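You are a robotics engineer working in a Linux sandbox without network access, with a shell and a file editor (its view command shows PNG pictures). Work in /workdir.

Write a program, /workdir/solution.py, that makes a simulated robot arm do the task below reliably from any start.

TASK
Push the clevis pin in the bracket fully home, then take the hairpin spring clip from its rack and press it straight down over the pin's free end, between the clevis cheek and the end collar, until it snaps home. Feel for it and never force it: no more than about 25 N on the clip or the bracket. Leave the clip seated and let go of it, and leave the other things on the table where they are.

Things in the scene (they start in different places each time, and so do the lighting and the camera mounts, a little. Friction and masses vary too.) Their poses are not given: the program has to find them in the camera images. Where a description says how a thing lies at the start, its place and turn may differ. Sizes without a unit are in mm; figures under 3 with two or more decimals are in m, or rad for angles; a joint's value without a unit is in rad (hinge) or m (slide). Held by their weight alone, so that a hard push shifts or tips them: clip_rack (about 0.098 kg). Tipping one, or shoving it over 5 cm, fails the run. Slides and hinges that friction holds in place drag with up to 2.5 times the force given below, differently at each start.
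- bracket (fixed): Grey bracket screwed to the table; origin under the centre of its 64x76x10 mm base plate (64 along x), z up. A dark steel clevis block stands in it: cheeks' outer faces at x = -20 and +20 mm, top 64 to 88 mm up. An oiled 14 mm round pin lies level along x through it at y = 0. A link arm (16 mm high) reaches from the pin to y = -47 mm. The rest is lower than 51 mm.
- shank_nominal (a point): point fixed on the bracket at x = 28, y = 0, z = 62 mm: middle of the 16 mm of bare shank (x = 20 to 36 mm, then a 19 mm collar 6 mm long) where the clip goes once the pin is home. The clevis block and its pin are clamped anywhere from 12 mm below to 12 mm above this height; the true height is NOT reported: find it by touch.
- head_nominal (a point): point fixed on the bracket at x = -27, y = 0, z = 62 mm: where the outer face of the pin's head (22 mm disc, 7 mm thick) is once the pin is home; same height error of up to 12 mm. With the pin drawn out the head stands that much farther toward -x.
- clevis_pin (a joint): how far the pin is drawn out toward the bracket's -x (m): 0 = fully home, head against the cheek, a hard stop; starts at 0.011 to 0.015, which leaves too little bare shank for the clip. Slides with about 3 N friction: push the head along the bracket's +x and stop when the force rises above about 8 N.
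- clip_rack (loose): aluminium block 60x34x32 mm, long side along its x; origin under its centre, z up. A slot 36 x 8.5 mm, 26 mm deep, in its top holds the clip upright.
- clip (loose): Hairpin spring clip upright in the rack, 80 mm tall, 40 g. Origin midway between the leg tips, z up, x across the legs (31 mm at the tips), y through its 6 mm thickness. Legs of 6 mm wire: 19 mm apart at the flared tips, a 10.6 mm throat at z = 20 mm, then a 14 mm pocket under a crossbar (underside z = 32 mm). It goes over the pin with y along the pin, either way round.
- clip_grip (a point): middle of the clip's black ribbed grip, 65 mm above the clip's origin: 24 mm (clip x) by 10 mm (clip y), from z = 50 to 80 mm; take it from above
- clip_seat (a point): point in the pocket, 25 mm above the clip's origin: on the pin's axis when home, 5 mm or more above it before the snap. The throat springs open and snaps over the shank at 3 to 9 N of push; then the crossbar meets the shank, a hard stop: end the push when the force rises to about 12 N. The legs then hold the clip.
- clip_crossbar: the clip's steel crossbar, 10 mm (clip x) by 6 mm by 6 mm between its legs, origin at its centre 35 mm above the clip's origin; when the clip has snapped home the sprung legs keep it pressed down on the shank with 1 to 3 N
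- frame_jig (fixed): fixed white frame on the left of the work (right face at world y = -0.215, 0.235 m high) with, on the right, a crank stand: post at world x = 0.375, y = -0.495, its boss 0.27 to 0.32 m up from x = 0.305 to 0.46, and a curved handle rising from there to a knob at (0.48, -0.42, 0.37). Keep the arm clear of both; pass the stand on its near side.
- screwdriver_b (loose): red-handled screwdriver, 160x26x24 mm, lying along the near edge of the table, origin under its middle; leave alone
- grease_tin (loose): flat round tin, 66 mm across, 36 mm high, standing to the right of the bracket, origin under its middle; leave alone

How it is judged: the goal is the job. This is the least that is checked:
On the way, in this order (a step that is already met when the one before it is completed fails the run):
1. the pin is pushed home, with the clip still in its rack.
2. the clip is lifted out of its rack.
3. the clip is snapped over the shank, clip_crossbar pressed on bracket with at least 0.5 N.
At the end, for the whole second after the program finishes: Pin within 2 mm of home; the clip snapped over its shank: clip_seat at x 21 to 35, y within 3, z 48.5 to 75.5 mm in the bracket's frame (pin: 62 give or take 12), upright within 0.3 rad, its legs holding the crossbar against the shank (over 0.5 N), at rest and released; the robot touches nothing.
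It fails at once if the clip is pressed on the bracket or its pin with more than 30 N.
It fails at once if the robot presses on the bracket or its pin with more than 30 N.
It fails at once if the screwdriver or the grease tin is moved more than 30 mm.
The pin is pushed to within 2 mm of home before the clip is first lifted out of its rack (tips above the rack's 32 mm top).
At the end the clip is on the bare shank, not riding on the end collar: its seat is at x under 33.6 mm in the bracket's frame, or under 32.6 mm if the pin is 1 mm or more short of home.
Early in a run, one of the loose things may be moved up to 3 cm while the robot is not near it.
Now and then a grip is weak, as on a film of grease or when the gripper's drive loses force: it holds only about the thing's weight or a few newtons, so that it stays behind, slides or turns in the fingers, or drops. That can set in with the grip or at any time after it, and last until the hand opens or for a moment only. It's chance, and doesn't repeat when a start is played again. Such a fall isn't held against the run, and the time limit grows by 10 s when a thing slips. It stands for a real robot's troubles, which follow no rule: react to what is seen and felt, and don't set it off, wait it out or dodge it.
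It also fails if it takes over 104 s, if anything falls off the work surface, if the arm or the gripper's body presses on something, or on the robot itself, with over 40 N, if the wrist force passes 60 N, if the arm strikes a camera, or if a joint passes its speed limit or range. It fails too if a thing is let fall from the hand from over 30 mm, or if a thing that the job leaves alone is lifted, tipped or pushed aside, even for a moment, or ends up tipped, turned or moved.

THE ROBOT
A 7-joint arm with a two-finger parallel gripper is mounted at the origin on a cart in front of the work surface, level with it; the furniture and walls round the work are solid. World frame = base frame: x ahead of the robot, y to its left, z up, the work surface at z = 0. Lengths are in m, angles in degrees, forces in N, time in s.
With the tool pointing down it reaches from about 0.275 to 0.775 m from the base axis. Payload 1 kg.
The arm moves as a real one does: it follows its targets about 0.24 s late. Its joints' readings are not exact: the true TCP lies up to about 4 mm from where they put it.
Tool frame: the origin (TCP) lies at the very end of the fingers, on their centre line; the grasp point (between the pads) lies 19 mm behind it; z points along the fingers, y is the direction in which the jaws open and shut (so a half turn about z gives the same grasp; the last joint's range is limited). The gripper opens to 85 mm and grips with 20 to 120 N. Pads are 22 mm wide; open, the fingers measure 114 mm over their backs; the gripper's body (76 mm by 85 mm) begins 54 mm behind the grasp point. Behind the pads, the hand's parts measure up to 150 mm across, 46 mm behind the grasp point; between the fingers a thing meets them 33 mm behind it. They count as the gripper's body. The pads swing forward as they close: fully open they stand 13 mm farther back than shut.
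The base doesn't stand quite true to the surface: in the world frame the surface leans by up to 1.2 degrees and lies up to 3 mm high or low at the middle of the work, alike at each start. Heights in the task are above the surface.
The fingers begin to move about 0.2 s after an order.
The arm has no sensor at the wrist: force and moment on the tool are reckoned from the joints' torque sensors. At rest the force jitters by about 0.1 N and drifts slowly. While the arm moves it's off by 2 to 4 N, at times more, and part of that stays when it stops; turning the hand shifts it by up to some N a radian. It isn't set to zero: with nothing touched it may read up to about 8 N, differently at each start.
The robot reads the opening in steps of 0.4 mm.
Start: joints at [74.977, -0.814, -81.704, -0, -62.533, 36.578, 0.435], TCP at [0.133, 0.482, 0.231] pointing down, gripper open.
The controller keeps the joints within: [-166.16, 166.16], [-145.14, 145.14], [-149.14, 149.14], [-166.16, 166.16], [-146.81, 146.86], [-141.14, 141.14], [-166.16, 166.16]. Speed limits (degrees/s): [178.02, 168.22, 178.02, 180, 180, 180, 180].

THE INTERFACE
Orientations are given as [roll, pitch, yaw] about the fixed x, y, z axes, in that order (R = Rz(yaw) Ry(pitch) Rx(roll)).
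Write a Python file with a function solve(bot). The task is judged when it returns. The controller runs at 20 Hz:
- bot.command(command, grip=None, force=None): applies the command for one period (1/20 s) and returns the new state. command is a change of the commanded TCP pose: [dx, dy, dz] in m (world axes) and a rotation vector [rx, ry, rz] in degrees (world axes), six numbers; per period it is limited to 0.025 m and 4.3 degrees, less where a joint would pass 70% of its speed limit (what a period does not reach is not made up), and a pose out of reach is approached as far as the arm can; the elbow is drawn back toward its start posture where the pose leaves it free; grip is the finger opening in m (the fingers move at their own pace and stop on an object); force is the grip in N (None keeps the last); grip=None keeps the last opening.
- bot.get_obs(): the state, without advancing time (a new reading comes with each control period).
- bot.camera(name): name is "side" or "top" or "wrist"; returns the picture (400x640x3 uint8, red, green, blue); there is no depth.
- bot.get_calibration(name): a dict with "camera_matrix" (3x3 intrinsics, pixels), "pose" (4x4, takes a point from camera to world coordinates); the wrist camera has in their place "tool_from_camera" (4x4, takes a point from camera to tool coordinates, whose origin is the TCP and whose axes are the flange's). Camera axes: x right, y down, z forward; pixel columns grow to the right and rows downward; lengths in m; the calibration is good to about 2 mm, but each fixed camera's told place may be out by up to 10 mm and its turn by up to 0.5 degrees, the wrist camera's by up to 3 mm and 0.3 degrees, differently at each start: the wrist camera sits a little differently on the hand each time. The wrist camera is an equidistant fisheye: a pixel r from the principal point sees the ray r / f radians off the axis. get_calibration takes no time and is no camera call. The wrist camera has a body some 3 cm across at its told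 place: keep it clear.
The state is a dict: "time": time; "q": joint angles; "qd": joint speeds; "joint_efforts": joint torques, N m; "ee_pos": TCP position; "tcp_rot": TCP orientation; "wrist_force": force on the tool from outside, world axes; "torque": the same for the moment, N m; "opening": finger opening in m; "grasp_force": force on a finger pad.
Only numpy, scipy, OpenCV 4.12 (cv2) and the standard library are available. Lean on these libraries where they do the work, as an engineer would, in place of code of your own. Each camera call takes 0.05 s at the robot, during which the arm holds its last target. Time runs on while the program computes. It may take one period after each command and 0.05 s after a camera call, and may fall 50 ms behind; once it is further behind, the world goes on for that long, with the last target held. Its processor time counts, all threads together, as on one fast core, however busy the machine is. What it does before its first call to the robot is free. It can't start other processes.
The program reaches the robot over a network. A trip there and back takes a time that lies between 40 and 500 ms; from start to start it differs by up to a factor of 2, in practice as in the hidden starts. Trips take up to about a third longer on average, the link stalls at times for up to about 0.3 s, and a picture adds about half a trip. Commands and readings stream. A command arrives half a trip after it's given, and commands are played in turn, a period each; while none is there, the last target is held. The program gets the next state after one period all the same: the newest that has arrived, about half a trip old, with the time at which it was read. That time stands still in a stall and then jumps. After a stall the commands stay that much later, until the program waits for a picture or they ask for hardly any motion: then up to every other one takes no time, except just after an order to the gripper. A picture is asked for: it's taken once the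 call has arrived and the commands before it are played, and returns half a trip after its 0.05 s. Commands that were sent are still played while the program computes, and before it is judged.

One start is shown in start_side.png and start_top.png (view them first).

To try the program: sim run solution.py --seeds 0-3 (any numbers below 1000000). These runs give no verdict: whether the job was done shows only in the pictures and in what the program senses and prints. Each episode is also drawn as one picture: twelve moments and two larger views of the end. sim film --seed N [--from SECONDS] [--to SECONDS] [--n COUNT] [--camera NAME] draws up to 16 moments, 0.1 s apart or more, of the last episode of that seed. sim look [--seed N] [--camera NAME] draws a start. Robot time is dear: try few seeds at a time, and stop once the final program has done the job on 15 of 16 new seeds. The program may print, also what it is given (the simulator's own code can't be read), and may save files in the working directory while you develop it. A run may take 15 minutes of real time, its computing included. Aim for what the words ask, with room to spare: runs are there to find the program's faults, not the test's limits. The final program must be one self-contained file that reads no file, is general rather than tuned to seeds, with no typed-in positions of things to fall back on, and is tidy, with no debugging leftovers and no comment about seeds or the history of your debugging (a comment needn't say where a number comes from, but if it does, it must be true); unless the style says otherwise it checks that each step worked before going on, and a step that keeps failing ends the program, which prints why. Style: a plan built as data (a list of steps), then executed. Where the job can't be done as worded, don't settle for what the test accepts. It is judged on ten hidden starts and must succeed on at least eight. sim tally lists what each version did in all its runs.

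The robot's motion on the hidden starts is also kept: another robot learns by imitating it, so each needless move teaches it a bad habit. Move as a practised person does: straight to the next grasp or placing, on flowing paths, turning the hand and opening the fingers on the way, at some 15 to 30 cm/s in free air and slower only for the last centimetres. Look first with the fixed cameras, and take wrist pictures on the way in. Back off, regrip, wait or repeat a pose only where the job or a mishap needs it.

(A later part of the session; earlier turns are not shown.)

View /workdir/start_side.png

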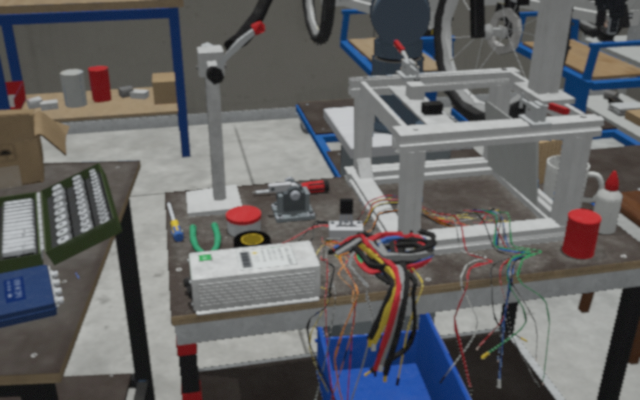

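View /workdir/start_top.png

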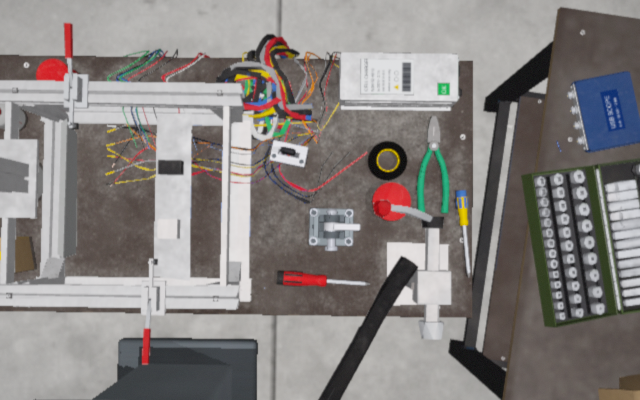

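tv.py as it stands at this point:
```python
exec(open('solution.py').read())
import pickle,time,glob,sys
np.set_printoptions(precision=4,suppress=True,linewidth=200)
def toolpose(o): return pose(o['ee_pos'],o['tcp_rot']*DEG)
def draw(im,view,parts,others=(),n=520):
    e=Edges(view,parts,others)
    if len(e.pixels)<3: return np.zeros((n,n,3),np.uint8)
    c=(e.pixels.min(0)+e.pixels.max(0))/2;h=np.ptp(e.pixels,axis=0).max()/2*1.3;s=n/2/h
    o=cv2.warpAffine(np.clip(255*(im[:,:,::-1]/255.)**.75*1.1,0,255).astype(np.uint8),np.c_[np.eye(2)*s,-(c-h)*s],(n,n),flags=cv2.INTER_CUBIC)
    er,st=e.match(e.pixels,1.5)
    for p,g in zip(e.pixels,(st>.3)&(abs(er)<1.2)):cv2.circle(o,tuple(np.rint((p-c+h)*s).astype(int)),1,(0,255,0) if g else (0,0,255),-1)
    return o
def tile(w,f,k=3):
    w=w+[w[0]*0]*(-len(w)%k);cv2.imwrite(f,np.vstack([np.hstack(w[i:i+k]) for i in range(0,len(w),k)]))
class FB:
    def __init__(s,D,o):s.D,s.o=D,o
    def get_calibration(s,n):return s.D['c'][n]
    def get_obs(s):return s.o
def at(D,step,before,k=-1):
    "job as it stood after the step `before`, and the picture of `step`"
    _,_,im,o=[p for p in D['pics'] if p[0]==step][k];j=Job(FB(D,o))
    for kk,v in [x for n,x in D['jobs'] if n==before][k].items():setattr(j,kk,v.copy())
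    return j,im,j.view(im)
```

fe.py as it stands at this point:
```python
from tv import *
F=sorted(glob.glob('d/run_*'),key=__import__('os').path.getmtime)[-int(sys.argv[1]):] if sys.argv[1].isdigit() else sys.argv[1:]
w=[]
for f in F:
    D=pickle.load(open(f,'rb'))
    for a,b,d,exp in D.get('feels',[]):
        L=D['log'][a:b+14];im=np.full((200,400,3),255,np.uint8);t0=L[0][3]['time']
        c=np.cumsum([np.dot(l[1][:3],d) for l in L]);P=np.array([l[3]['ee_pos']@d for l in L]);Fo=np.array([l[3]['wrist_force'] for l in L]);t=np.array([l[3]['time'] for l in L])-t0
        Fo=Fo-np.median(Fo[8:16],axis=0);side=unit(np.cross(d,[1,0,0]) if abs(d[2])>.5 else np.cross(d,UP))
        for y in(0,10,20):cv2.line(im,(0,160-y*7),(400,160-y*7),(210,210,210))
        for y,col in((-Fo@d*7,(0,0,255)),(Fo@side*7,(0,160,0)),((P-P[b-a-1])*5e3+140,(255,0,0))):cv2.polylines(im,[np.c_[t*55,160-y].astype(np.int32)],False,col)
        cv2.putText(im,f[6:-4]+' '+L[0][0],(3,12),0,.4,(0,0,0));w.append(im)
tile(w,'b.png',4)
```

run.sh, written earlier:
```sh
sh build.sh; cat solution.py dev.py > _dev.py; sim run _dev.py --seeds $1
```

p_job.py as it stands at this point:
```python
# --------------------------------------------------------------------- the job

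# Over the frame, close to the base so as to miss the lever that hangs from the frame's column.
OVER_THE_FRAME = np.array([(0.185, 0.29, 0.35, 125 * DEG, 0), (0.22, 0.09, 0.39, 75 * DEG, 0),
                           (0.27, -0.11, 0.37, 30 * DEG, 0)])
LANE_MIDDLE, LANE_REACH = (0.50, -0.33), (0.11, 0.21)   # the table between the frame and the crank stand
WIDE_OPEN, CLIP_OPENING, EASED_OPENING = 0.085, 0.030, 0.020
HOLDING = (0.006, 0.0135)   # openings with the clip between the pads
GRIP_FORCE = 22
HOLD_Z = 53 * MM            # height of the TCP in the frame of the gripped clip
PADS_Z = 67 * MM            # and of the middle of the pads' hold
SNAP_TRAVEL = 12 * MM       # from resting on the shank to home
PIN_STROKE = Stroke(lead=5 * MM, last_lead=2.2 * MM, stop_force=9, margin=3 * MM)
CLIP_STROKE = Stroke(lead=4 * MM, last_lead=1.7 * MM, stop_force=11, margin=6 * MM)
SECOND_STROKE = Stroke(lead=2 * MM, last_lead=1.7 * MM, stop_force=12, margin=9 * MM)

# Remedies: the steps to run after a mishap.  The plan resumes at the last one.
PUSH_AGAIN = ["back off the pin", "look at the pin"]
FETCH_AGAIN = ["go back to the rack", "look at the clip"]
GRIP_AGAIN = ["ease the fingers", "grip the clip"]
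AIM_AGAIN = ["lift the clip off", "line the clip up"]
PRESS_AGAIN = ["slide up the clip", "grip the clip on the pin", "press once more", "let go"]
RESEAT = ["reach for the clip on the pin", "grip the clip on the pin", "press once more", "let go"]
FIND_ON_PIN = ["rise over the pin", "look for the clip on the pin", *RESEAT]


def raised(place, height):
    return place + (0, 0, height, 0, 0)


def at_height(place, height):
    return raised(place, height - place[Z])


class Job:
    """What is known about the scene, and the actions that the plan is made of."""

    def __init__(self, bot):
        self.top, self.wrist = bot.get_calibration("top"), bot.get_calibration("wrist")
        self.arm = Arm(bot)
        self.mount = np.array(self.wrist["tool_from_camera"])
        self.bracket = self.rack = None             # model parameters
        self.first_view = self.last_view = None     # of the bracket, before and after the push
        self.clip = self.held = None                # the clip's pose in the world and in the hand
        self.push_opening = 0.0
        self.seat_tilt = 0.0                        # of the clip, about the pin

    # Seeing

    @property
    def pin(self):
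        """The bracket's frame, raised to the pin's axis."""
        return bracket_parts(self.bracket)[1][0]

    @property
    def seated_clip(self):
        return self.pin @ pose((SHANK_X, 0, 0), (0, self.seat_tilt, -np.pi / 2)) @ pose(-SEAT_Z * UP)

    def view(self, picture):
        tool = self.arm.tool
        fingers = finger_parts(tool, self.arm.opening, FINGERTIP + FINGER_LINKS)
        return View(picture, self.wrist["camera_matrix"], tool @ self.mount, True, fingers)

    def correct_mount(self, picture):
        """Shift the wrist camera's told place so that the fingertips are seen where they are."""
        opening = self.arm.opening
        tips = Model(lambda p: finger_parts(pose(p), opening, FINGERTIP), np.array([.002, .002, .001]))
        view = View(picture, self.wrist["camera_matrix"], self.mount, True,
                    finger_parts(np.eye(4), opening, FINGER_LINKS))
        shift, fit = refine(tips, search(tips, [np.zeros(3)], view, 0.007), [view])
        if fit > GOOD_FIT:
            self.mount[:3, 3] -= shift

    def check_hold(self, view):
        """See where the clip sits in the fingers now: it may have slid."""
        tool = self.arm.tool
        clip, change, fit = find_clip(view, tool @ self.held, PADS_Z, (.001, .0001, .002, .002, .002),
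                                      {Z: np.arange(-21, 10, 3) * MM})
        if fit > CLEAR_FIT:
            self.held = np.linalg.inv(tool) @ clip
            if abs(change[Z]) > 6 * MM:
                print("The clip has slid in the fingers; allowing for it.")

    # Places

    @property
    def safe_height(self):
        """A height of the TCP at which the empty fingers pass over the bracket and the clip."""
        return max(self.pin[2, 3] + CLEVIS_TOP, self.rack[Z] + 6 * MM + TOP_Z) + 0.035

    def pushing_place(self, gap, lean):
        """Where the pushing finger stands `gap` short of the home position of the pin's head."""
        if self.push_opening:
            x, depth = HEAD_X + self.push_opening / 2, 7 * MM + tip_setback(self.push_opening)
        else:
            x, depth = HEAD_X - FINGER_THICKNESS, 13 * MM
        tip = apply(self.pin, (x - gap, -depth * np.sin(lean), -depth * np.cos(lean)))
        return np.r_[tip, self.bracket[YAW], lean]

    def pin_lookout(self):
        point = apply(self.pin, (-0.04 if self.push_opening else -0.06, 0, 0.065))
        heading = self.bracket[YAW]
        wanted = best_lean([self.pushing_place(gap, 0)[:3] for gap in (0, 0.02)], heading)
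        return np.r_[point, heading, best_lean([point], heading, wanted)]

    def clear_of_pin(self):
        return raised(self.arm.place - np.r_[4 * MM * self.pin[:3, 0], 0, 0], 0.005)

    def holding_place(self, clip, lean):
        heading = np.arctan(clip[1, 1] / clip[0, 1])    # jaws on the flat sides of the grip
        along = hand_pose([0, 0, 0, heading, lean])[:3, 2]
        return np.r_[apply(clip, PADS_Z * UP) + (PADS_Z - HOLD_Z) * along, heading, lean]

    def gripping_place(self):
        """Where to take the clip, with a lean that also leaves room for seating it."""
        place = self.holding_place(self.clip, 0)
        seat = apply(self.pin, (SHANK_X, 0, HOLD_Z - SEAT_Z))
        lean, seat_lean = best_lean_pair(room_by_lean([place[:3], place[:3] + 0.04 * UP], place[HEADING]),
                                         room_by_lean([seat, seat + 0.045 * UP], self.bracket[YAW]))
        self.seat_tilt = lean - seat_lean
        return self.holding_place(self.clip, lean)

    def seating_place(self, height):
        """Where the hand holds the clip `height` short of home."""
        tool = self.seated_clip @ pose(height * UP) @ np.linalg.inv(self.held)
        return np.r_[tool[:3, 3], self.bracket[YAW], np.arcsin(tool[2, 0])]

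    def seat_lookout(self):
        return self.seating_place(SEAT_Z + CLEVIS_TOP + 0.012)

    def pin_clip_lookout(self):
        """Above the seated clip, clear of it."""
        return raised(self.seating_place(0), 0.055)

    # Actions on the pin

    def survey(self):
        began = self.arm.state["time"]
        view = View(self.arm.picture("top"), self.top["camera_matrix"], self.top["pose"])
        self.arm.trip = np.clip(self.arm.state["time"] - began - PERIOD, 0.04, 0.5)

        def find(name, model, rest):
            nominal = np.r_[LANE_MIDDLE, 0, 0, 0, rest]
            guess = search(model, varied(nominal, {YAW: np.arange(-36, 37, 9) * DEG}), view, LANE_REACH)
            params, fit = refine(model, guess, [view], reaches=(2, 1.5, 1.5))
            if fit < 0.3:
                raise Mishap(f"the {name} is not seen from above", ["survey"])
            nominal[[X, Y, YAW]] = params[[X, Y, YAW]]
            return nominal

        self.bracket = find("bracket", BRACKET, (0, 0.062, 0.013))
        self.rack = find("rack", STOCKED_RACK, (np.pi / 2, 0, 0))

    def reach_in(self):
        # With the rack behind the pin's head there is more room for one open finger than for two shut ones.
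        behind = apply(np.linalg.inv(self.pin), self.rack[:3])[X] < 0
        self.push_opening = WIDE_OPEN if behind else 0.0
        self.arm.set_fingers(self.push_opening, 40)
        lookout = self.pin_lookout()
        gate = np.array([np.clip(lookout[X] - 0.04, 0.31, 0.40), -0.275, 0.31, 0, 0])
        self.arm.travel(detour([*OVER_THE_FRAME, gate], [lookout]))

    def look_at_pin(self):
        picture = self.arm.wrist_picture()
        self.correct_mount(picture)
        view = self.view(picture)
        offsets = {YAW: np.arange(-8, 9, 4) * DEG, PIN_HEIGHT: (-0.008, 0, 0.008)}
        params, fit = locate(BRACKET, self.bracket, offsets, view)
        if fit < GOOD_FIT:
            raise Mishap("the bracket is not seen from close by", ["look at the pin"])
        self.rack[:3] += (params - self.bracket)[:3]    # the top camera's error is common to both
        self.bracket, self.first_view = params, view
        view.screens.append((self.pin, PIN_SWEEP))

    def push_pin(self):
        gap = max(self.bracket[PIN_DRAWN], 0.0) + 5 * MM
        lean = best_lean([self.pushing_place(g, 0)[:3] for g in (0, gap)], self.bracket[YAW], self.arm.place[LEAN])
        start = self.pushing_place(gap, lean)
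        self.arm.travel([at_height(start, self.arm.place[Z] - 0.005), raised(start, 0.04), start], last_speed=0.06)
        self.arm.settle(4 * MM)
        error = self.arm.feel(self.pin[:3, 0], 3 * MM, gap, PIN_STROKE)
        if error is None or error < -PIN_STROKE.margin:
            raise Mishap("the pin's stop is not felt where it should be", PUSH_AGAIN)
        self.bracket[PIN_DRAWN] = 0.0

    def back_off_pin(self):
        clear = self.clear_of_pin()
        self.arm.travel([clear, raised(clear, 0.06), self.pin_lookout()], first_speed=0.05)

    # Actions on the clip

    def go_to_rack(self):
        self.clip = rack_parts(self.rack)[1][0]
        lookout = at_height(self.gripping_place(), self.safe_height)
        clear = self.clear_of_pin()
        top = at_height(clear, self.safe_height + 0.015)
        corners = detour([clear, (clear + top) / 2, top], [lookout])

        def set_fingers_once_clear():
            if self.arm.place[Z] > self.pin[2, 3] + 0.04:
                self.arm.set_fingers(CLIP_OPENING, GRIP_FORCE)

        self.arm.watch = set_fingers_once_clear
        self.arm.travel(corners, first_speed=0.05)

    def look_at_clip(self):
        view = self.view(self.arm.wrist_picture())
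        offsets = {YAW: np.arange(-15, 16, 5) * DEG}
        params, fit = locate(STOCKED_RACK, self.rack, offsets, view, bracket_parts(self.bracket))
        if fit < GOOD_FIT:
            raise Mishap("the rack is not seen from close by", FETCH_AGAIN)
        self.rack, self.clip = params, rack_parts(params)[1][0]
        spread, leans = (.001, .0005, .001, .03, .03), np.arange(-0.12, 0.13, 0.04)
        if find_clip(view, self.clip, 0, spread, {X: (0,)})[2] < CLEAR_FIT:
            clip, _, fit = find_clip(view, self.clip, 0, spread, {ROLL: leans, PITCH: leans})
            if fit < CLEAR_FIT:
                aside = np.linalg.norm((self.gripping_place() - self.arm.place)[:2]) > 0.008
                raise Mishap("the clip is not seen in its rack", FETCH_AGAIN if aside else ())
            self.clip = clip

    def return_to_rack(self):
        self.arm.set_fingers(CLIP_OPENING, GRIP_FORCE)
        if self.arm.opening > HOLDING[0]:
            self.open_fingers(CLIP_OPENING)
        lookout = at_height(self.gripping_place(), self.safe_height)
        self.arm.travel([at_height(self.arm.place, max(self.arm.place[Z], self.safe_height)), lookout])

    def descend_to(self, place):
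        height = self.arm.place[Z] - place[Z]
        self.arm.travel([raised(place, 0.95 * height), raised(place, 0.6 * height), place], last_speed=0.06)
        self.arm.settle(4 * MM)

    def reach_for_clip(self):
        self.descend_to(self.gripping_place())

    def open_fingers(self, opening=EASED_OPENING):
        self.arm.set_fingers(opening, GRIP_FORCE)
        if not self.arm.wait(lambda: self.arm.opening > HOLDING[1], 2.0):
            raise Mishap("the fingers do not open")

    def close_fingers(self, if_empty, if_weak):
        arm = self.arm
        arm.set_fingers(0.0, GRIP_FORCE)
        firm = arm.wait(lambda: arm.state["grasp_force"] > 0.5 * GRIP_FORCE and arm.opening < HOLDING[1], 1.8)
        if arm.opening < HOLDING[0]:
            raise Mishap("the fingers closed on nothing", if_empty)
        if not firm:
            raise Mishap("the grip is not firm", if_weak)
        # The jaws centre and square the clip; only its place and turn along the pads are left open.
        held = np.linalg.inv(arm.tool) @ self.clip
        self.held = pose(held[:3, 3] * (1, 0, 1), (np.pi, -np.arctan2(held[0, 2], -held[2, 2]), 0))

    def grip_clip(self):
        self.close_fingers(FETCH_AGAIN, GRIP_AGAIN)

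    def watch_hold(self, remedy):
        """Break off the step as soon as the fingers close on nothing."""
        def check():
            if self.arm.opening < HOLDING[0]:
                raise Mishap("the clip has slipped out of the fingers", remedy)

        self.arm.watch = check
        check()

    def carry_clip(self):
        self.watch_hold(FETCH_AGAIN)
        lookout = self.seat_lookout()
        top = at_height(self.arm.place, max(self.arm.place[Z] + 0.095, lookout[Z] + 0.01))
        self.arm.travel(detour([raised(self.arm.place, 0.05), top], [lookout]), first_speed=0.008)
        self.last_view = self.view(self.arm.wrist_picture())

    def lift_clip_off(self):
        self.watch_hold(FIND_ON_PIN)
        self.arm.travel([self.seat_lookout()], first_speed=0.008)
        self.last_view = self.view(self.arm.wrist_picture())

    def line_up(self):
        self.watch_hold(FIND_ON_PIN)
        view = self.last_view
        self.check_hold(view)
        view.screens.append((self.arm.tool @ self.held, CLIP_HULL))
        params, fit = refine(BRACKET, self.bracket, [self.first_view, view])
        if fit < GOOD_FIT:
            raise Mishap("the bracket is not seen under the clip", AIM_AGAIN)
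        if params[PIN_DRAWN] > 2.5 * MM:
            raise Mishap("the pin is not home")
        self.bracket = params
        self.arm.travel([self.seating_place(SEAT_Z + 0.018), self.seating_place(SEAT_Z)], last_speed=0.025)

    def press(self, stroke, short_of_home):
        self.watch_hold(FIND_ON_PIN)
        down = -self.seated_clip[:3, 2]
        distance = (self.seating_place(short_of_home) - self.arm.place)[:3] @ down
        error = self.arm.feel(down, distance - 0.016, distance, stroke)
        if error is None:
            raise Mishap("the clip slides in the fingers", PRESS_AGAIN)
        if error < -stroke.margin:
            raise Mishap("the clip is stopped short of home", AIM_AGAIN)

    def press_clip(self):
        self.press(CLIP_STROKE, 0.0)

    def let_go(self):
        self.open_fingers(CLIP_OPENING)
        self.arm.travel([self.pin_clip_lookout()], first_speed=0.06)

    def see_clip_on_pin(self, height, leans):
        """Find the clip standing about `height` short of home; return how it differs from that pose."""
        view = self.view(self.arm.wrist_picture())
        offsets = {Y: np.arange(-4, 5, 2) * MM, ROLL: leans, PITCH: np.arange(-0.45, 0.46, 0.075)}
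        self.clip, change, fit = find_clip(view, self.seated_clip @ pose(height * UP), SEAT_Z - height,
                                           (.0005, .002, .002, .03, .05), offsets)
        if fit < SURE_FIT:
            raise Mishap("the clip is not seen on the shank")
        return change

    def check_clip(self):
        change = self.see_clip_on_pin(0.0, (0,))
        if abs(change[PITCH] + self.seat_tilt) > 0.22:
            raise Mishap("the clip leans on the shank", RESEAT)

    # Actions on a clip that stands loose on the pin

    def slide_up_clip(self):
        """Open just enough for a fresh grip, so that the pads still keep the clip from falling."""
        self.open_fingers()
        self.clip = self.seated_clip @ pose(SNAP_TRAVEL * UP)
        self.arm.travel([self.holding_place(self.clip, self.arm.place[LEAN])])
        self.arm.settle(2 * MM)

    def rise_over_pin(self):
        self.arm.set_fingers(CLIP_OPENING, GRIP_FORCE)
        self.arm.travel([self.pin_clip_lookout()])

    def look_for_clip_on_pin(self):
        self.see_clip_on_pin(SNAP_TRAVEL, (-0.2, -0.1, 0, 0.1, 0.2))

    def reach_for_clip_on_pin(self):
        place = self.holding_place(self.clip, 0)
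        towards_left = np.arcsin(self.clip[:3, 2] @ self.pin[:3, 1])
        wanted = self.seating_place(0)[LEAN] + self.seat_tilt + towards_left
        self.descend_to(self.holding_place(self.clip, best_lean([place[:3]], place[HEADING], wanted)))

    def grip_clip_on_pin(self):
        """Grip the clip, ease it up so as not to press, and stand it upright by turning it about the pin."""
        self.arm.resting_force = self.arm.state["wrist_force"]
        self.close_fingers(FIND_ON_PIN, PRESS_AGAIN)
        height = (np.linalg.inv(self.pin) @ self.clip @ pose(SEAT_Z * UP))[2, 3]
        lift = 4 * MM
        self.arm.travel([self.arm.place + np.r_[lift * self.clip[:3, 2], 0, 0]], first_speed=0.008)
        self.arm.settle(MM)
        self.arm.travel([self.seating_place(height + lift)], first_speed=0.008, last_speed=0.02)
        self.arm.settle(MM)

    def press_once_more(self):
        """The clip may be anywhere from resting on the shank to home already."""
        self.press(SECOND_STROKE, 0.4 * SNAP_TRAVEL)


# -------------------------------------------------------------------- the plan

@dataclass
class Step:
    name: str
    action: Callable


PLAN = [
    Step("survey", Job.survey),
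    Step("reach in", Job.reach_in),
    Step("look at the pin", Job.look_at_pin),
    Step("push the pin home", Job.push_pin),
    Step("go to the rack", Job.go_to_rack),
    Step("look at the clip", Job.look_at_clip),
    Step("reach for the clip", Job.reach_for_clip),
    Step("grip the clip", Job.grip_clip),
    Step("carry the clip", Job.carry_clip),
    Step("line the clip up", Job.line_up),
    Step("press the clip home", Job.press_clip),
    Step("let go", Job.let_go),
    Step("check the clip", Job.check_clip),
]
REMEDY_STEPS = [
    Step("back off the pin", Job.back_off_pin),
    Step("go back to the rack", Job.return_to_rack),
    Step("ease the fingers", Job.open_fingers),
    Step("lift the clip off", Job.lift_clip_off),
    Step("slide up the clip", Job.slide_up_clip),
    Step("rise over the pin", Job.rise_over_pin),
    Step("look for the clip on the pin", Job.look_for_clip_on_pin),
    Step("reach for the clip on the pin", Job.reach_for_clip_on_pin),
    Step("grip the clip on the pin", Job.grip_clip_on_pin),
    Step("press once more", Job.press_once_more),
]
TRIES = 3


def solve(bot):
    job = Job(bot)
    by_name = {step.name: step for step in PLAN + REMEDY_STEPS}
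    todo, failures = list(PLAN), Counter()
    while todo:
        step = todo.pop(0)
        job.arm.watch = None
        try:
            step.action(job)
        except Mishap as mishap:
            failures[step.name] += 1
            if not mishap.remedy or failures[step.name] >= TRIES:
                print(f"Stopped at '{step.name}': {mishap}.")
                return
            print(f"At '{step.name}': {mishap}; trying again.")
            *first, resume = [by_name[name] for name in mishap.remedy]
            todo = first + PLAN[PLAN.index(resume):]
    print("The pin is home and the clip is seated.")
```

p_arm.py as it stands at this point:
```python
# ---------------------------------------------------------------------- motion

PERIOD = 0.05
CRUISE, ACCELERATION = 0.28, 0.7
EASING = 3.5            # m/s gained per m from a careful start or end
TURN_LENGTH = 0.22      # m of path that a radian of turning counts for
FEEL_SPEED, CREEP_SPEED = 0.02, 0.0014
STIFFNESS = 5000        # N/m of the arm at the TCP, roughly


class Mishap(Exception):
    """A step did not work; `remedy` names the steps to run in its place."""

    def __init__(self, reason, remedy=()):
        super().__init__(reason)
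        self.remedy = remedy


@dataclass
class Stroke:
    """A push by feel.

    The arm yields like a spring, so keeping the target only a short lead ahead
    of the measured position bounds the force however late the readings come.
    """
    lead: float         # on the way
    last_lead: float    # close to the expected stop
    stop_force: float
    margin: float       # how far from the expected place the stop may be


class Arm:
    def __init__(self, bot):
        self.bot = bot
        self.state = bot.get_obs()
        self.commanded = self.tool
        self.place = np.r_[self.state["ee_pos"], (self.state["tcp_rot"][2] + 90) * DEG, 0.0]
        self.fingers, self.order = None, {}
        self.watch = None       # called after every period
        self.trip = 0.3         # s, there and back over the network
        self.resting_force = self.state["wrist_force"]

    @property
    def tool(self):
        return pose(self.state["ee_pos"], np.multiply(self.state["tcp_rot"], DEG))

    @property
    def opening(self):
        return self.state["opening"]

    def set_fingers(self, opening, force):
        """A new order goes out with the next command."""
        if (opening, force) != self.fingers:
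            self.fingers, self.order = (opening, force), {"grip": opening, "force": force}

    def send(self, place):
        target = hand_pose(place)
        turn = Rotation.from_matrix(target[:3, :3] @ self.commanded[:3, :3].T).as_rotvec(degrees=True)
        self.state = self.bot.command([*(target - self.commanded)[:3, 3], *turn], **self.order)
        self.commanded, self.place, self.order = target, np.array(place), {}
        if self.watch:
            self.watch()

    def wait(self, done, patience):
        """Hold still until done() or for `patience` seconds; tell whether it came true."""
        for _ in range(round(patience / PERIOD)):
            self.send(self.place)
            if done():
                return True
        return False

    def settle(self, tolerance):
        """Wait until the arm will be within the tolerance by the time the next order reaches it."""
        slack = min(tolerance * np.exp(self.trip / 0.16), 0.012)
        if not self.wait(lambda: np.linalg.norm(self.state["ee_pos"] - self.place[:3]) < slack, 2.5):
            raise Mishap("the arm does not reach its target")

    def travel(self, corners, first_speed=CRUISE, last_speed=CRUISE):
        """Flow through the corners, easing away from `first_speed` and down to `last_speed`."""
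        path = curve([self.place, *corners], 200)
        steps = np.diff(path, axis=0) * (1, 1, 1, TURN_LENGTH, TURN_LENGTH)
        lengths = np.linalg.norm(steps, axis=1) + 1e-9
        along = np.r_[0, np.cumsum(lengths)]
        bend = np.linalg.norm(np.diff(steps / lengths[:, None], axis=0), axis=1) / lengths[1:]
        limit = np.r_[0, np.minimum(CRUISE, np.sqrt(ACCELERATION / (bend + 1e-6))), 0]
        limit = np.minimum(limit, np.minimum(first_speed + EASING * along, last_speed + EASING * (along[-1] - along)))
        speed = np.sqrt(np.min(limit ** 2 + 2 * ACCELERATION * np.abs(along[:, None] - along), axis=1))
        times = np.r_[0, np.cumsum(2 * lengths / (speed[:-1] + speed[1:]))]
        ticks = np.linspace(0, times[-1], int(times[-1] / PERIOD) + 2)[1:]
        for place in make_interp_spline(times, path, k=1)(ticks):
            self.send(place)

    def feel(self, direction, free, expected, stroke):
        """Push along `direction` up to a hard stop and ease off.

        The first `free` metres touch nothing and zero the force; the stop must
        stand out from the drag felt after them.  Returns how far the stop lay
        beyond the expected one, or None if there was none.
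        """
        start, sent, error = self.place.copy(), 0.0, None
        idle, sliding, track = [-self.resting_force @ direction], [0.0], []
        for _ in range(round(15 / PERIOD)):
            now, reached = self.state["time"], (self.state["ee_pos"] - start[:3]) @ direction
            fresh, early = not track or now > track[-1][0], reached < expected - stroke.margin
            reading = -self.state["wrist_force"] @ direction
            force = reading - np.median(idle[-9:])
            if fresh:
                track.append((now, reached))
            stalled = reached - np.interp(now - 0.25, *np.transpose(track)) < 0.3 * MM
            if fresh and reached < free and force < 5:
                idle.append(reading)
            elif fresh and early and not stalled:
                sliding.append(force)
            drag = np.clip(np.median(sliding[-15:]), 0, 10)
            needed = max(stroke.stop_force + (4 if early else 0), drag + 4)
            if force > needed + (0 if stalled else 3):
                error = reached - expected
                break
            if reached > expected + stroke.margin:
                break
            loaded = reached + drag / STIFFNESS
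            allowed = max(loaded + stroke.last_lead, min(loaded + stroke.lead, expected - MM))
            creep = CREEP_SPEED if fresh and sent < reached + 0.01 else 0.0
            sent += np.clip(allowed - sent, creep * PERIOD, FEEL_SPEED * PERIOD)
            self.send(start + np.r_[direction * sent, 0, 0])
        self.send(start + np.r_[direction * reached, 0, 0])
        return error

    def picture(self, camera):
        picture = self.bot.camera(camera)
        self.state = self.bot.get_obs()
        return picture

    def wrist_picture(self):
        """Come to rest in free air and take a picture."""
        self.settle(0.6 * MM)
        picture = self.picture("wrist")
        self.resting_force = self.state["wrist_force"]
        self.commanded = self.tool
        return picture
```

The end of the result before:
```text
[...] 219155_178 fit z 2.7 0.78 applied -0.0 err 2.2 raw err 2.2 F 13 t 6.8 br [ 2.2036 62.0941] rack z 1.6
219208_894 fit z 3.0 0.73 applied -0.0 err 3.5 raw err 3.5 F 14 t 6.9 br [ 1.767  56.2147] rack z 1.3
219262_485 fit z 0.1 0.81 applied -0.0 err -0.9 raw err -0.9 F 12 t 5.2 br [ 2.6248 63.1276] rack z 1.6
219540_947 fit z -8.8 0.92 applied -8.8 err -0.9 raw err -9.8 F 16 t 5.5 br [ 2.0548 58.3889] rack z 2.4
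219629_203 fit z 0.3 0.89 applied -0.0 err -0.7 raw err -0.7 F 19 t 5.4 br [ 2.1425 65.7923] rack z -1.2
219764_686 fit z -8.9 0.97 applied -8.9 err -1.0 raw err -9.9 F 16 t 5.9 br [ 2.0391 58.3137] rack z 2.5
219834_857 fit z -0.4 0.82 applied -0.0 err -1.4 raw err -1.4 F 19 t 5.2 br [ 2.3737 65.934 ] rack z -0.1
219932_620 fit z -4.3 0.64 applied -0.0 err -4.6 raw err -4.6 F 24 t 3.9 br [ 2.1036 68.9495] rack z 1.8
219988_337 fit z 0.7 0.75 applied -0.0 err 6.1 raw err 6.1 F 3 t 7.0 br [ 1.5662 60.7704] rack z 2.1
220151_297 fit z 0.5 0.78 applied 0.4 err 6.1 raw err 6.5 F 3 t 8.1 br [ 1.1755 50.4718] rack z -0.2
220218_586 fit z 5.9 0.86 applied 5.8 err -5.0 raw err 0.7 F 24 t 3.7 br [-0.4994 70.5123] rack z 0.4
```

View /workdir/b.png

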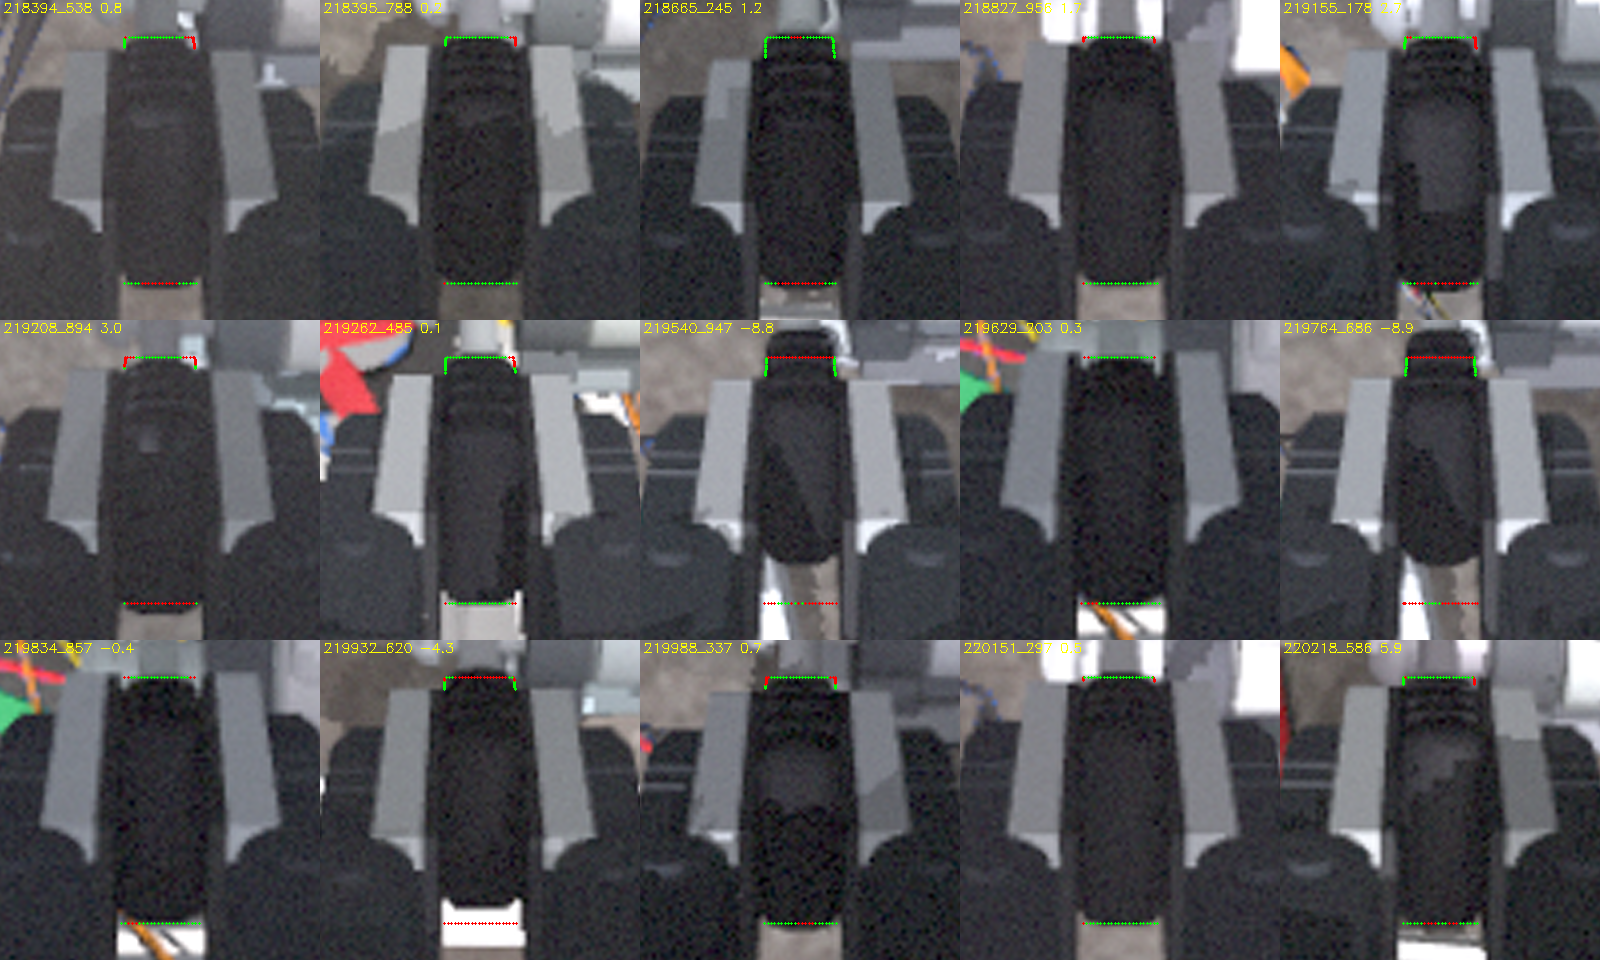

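```bash
cd /workdir && python3 - <<'E'
from tv import *
import os
for f in sorted(glob.glob('d/run_*'),key=os.path.getmtime):
    D=pickle.load(open(f,'rb'))
    try: j,im,v=at(D,'carry the clip','carry the clip',0)
    except Exception as e: continue
    fe=[x for x in D.get('feels',[]) if D['log'][x[0]][0]=='press the clip home']
    raw=np.nan
    if fe:
        a,b,d,exp=fe[0];r=sum(np.dot(l[1][:3],d) for l in D['log'][a:b]);J=dict(D['jobs'][::-1]);dz=(J['line the clip up']['held']-J['carry the clip']['held'])[2,3];raw=(r-exp-dz)*1e3
    out=[]
    for zs in ((0,),np.arange(-21,10,3)*MM):
        c,ch,fit=find_clip(v,j.arm.tool@j.held,PADS_Z,(.001,.0001,.002,.002,.002),{Z:zs});out+=[round(ch[2]*1e3,1),round(fit,2)]
    print(f[6:-4],round(raw,1),*out)
E
```

```text
218211_589 -0.5 -0.6 0.89 -0.6 0.89
218211_113 0.3 -1.0 0.77 -1.0 0.77
218211_815 0.2 0.8 0.98 0.8 0.98
218212_517 2.8 0.9 0.98 0.9 0.98
218339_853 -1.4 0.9 0.85 0.9 0.85
218339_477 0.4 1.0 0.74 2.3 0.8
218340_255 1.7 0.6 0.74 0.6 0.74
218340_848 -0.8 0.6 0.95 0.6 0.95
218394_538 1.0 0.9 0.73 0.9 0.73
218395_788 0.3 0.3 0.81 0.3 0.81
218600_596 nan 0.2 0.67 0.2 0.67
218665_245 6.2 1.5 0.99 1.5 0.99
218827_956 6.2 0.4 0.74 1.7 0.91
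219155_178 2.2 0.8 0.68 2.8 0.76
219208_894 3.5 1.5 0.77 3.1 0.73
219262_485 -0.9 0.1 0.82 0.1 0.82
219540_947 -9.8 0.1 0.51 -8.7 0.92
219629_203 -0.7 0.3 0.89 0.3 0.89
219764_686 -9.9 1.3 0.7 -8.9 0.97
219834_857 -1.4 -0.4 0.82 -0.4 0.82
219932_620 -4.6 -1.0 0.41 -4.3 0.64
219988_337 6.1 0.7 0.75 0.7 0.75
220151_297 6.5 0.5 0.78 0.5 0.78
220218_586 0.7 1.3 0.81 5.9 0.86
```

```bash
cd /workdir && python3 - <<'E'
s=open('p_job.py').read()
a=s.index('    def check_hold');b=s.index('    # Places')
s=s[:a]+'''    def check_hold(self, view):
        """See where the clip sits in the fingers; a long slide is believed only if it fits clearly better."""
        tool, spread = self.arm.tool, (.001, .0001, .002, .002, .002)
        clip, _, fit = find_clip(view, tool @ self.held, PADS_Z, spread, {Z: (0,)})
        slid, _, slid_fit = find_clip(view, tool @ self.held, PADS_Z, spread, {Z: np.arange(-21, 10, 3) * MM})
        if slid_fit > fit + 0.15:
            clip, fit = slid, slid_fit
        if fit > CLEAR_FIT:
            self.held = np.linalg.inv(tool) @ clip

'''+s[b:]
s=s.replace("PIN_STROKE = Stroke(lead=5 * MM, last_lead=2.2 * MM, stop_force=9, margin=3 * MM)","PIN_STROKE = Stroke(lead=5 * MM, last_lead=2.2 * MM, stop_force=9, margin=3 * MM)")
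s=s.replace("CLIP_STROKE = Stroke(lead=4 * MM,","CLIP_STROKE = Stroke(lead=3.6 * MM,")
open('p_job.py','w').write(s)
s=open('p_arm.py').read()
s=s.replace("min(loaded + stroke.lead, expected - MM))","min(loaded + stroke.lead, expected - stroke.margin / 2))")
open('p_arm.py','w').write(s)
E
sh run.sh 5,22,30,31 | grep -v survey
```

```text
seed 5: ran (27.32 s, 0.72 s of it while the program computed)
  peaks (forces smoothed over 0.04 s; joint_speed as a share of its limit): {'wrist_N': 17.73, 'joint_speed': 0.28}
  printed:
    d/run_220358_548.pkl
      fit look at the pin [1.7 0.9 0.2] 0.79
      fit look at the pin [ 376.  -306.9   -3.1    9.9   -5.5   98.7   68.3   10.8] 0.77
      feel -0.4 t 7.8 10.6 lean 0 trip 0.4
      fit look at the clip [ 520.6 -310.6   -0.1   -0.5   -6.8 1494.9   -0.5   -4.2] 0.85
      fit look at the clip [ 0.2 -0.2 -0.1 -3.1 -6. ] 0.91
      fit line the clip up [ 0.4  0.   1.8  0.  -0.2] 0.72
      fit line the clip up [-0.4  0.   1.3  0.   0.2] 0.81
      fit line the clip up [ 374.8 -307.5   -0.5   22.   -10.3   96.4   70.3    0.2] 0.82
      feel -0.6 t 18.7 23.7 lean 9 trip 0.4
      fit check the clip [-0.   0.9 -0.2 -6.9 11.3] 0.87
    The pin is home and the clip is seated.
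seed 22: ran (35.83 s, 0.75 s of it while the program computed)
  peaks (forces smoothed over 0.04 s; joint_speed as a share of its limit): {'wrist_N': 12.86, 'joint_speed': 0.28}
  printed:
    d/run_220358_214.pkl
      fit look at the pin [-2.   0.5  0. ] 0.77
      fit look at the pin [ 448.5 -279.5   -0.3    8.9   -5.2   35.1   67.3   14.6] 0.81
      feel -0.3 t 8.1 12.2 lean -1 trip 0.16
      fit look at the clip [ 537.2 -321.     1.8   -3.5   -0.1 1373.7    0.3   -0.1] 0.96
      fit look at the clip [ 0.3 -0.  -0.  -0.7 -3.4] 0.92
      fit line the clip up [-0.2  0.   0.6  0.  -0. ] 0.78
      fit line the clip up [ 0.3 -0.   1.9 -0.   0. ] 0.71
      fit line the clip up [ 447.5 -280.1    2.3   23.4   -8.6   32.4   68.8    0.2] 0.83
      feel None t 20.2 26.8 lean 3 trip 0.16
    At 'press the clip home': the clip slides in the fingers; trying again.
      feel -6.8 t 29.5 32.1 lean 3 trip 0.16
      fit check the clip [ 0.2  1.  -0.2  7.3 36.8] 0.85
    The pin is home and the clip is seated.
seed 30: ran (33.29 s, 0.84 s of it while the program computed)
  peaks (forces smoothed over 0.04 s; joint_speed as a share of its limit): {'wrist_N': 15.81, 'joint_speed': 0.28}
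  printed:
    d/run_220360_534.pkl
      fit look at the pin [-2.4  0.4 -0.2] 0.71
      fit look at the pin [ 471.9 -341.5   -2.6    9.     0.2 -178.1   61.2   13.3] 0.77
      fit look at the pin [ 471.9 -341.5   -2.6    8.8    0.2 -177.8   61.2   13.3] 0.77
      feel -1.5 t 8.7 13.3 lean 0 trip 0.34
      fit look at the clip [ 585.7 -302.2    0.9   -1.8   -9.6 1445.3   -0.2   -2.4] 0.97
      fit look at the clip [ 0.1 -0.1 -0.1 -2.  -2.5] 0.91
      fit line the clip up [ 0.2 -0.   0.8 -0.  -0.1] 0.82
      fit line the clip up [ 0.7  0.   2.4 -0.  -0. ] 0.82
      fit line the clip up [ 470.  -343.     1.6   21.5   -6.  -182.8   63.     0.3] 0.81
      feel 1.3 t 22.1 29.0 lean 12 trip 0.34
      fit check the clip [-0.2  2.6 -0.1 16.8 52.5] 0.9
    The pin is home and the clip is seated.
seed 31: ran (32.44 s, 1.06 s of it while the program computed)
  peaks (forces smoothed over 0.04 s; joint_speed as a share of its limit): {'wrist_N': 14.62, 'joint_speed': 0.28}
  printed:
    d/run_220359_25.pkl
      fit look at the pin [ 0.3  2.4 -0.2] 0.79
      fit look at the pin [ 529.9 -303.3    1.3   17.6   -3.4 -138.8   63.9   11.3] 0.77
      fit look at the pin [ 529.9 -303.3    1.3   17.6   -3.5 -138.8   63.9   11.3] 0.77
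      feel 0.5 t 8.9 12.7 lean 7 trip 0.41
      fit look at the clip [ 618.8 -291.3    3.8   -3.9   -2.  1370.2    0.1   -1.5] 0.87
      fit look at the clip [ 0.3 -0.5 -0.1 -7.4 -3.7] 0.93
      fit line the clip up [ 0.1 -0.   0.8 -0.2 -0. ] 0.81
      fit line the clip up [ 0.1 -0.   0.8 -0.2 -0. ] 0.81
      fit line the clip up [ 529.3 -303.3    3.4   25.5   -7.4 -139.    65.3    0.2] 0.78
      feel -0.5 t 21.2 28.1 lean 4 trip 0.41
      fit check the clip [-0.1  2.1  0.4 23.5 23.6] 0.94
    The pin is home and the clip is seated.
seed 5 drawn, picture: /workdir/pics/film_39_5.png
seed 22 drawn, picture: /workdir/pics/film_39_22.png
seed 30 drawn, picture: /workdir/pics/film_39_30.png
seed 31 drawn, picture: /workdir/pics/film_39_31.png
4 run
```

```bash
cd /workdir && python3 fe.py 4; python3 - <<'E'
from tv import *
D=pickle.load(open('d/run_220358_214.pkl','rb'))
a,b,d,exp=D['feels'][1];L=D['log'][a:b+90]
c=np.cumsum([np.dot(l[1][:3],d) for l in L]);p0=L[0][3]['ee_pos']
for k,l in list(enumerate(L))[::4]:print(k,l[0][:6],round(l[3]['time'],2),round((c[k])*1e3,1),round((l[3]['ee_pos']-p0)@d*1e3,1),l[3]['wrist_force'].round(1),round(l[3]['opening']*1e3,1),round(l[3]['grasp_force']))
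E
```

View /workdir/b.png

View /workdir/pics/film_39_22.png

```text
0 press  20.3 0.0 0.0 [-1.2  0.  -5.9] 9.7 9
4 press  20.51 0.0 11.1 [ 1.5 -1.2 -5.8] 9.7 9
8 press  20.69 1.1 18.1 [ 1.8 -1.1 -5.8] 9.7 9
12 press  20.92 2.6 19.7 [ 1.5 -1.5 -6.2] 9.7 9
16 press  21.12 3.6 20.7 [ 1.4 -1.6 -5.3] 9.7 9
20 press  21.33 5.5 22.6 [ 1.7 -1.4 -4.7] 9.7 9
24 press  21.52 6.6 23.6 [ 1.6 -1.5 -4.7] 9.7 9
28 press  21.73 8.0 25.2 [ 1.3 -0.7 -4.9] 9.7 9
32 press  21.87 9.1 26.2 [ 1.7 -0.9 -5. ] 9.7 9
36 press  22.13 10.6 27.7 [ 1.4 -1.  -5. ] 9.7 9
40 press  22.32 11.9 29.0 [ 1.  -0.7 -5.1] 9.7 9
44 press  22.52 13.4 30.5 [ 0.9 -0.6 -4.9] 9.7 9
48 press  22.68 14.3 31.4 [ 1.  -0.9 -5.1] 9.7 9
52 press  22.84 15.9 32.7 [ 0.5 -0.8 -4.5] 9.7 9
56 press  23.11 17.2 34.2 [ 0.6 -1.1 -3.9] 9.7 10
60 press  23.3 18.0 35.0 [ 0.3 -0.9 -3.7] 9.7 10
64 press  23.52 19.7 36.7 [-0.4 -1.  -3.5] 9.7 10
68 press  23.73 21.2 38.0 [-0.2 -1.  -3.6] 9.7 11
72 press  23.89 22.1 39.1 [-0.1 -0.6 -3.5] 9.7 10
76 press  24.07 22.3 40.5 [-0.2 -1.  -3.2] 9.7 10
80 press  24.3 23.4 41.9 [-0.5 -1.3 -3.5] 10.1 10
84 press  24.5 24.0 42.6 [-0.8 -1.1 -3.2] 10.1 10
88 press  24.72 24.9 43.5 [-0.7 -0.8 -3. ] 10.1 10
92 press  24.93 25.6 44.1 [-0.9 -0.4 -2.4] 9.7 28
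96 press  25.12 26.1 44.8 [-1.5 -0.5 -1.9] 9.7 28
100 press  25.33 27.0 45.6 [-1.5 -0.6 -0.6] 9.7 28
104 press  25.52 27.6 46.2 [-1.4 -0.4 -0.1] 9.7 28
108 press  25.72 28.4 47.0 [-0.9  0.  -0.3] 9.7 28
112 press  25.92 29.2 47.8 [-0.4  0.1 -0.4] 9.7 28
116 press  26.12 30.0 48.6 [-0.6  0.3 -1.3] 9.7 28
120 press  26.32 30.7 49.7 [-0.3 -0.1 -3. ] 9.7 28
124 press  26.51 31.9 50.5 [-0.1 -0.2 -4.8] 9.7 27
128 press  26.69 32.6 51.2 [-0.4 -0.2 -5.1] 9.7 27
132 slide  26.93 31.1 52.2 [-0.4  0.1 -6.1] 9.7 27
136 slide  27.07 31.1 52.8 [-0.7  0.2 -6.3] 9.7 27
140 slide  27.33 31.1 53.0 [-0.8  0.2 -4.8] 10.1 0
144 slide  27.53 24.3 52.9 [-0.6 -0.6 -4.2] 20.1 0
148 slide  27.73 12.6 52.9 [-0.5 -0.1 -4.4] 20.1 0
152 slide  27.92 12.6 51.2 [-0.1 -1.5 -6.5] 20.1 0
156 slide  28.12 12.6 38.7 [-0.8 -1.  -6.3] 20.1 0
160 grip t 28.32 12.6 34.3 [ 0.5 -1.9 -6.2] 20.1 0
164 grip t 28.51 12.6 33.6 [ 1.  -1.9 -6.2] 20.1 0
168 grip t 28.73 12.6 33.1 [-0.3 -2.  -5.1] 9.3 26
172 grip t 28.93 10.7 33.1 [ 0.8 -2.  -6.8] 9.3 26
176 grip t 29.12 8.6 33.0 [ 0.7 -2.  -6.7] 9.3 26
180 grip t 29.31 8.6 32.7 [ 0.8 -3.3 -9.7] 9.3 26
184 grip t 29.52 8.8 30.5 [  0.2  -3.6 -12.2] 9.3 25
188 press  29.69 11.4 29.3 [  0.1  -3.  -11.6] 9.3 26
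192 press  29.93 11.6 28.9 [-0.2 -2.8 -9.5] 9.3 26
196 press  30.12 11.9 28.9 [-0.2 -2.9 -9.4] 9.3 26
200 press  30.29 12.1 28.9 [-0.5 -2.1 -9.5] 9.3 26
204 press  30.53 12.4 29.6 [ 0.  -0.7 -8.2] 9.3 26
208 press  30.71 12.7 30.8 [ 0.  -0.5 -8.2] 9.3 26
212 press  30.93 13.0 31.6 [ 0.3 -0.1 -8.1] 9.3 26
216 press  31.12 14.1 32.7 [ 0.9 -0.2 -6.6] 9.3 26
220 press  31.3 14.6 33.0 [ 0.5 -0.3 -5.6] 9.3 26
```

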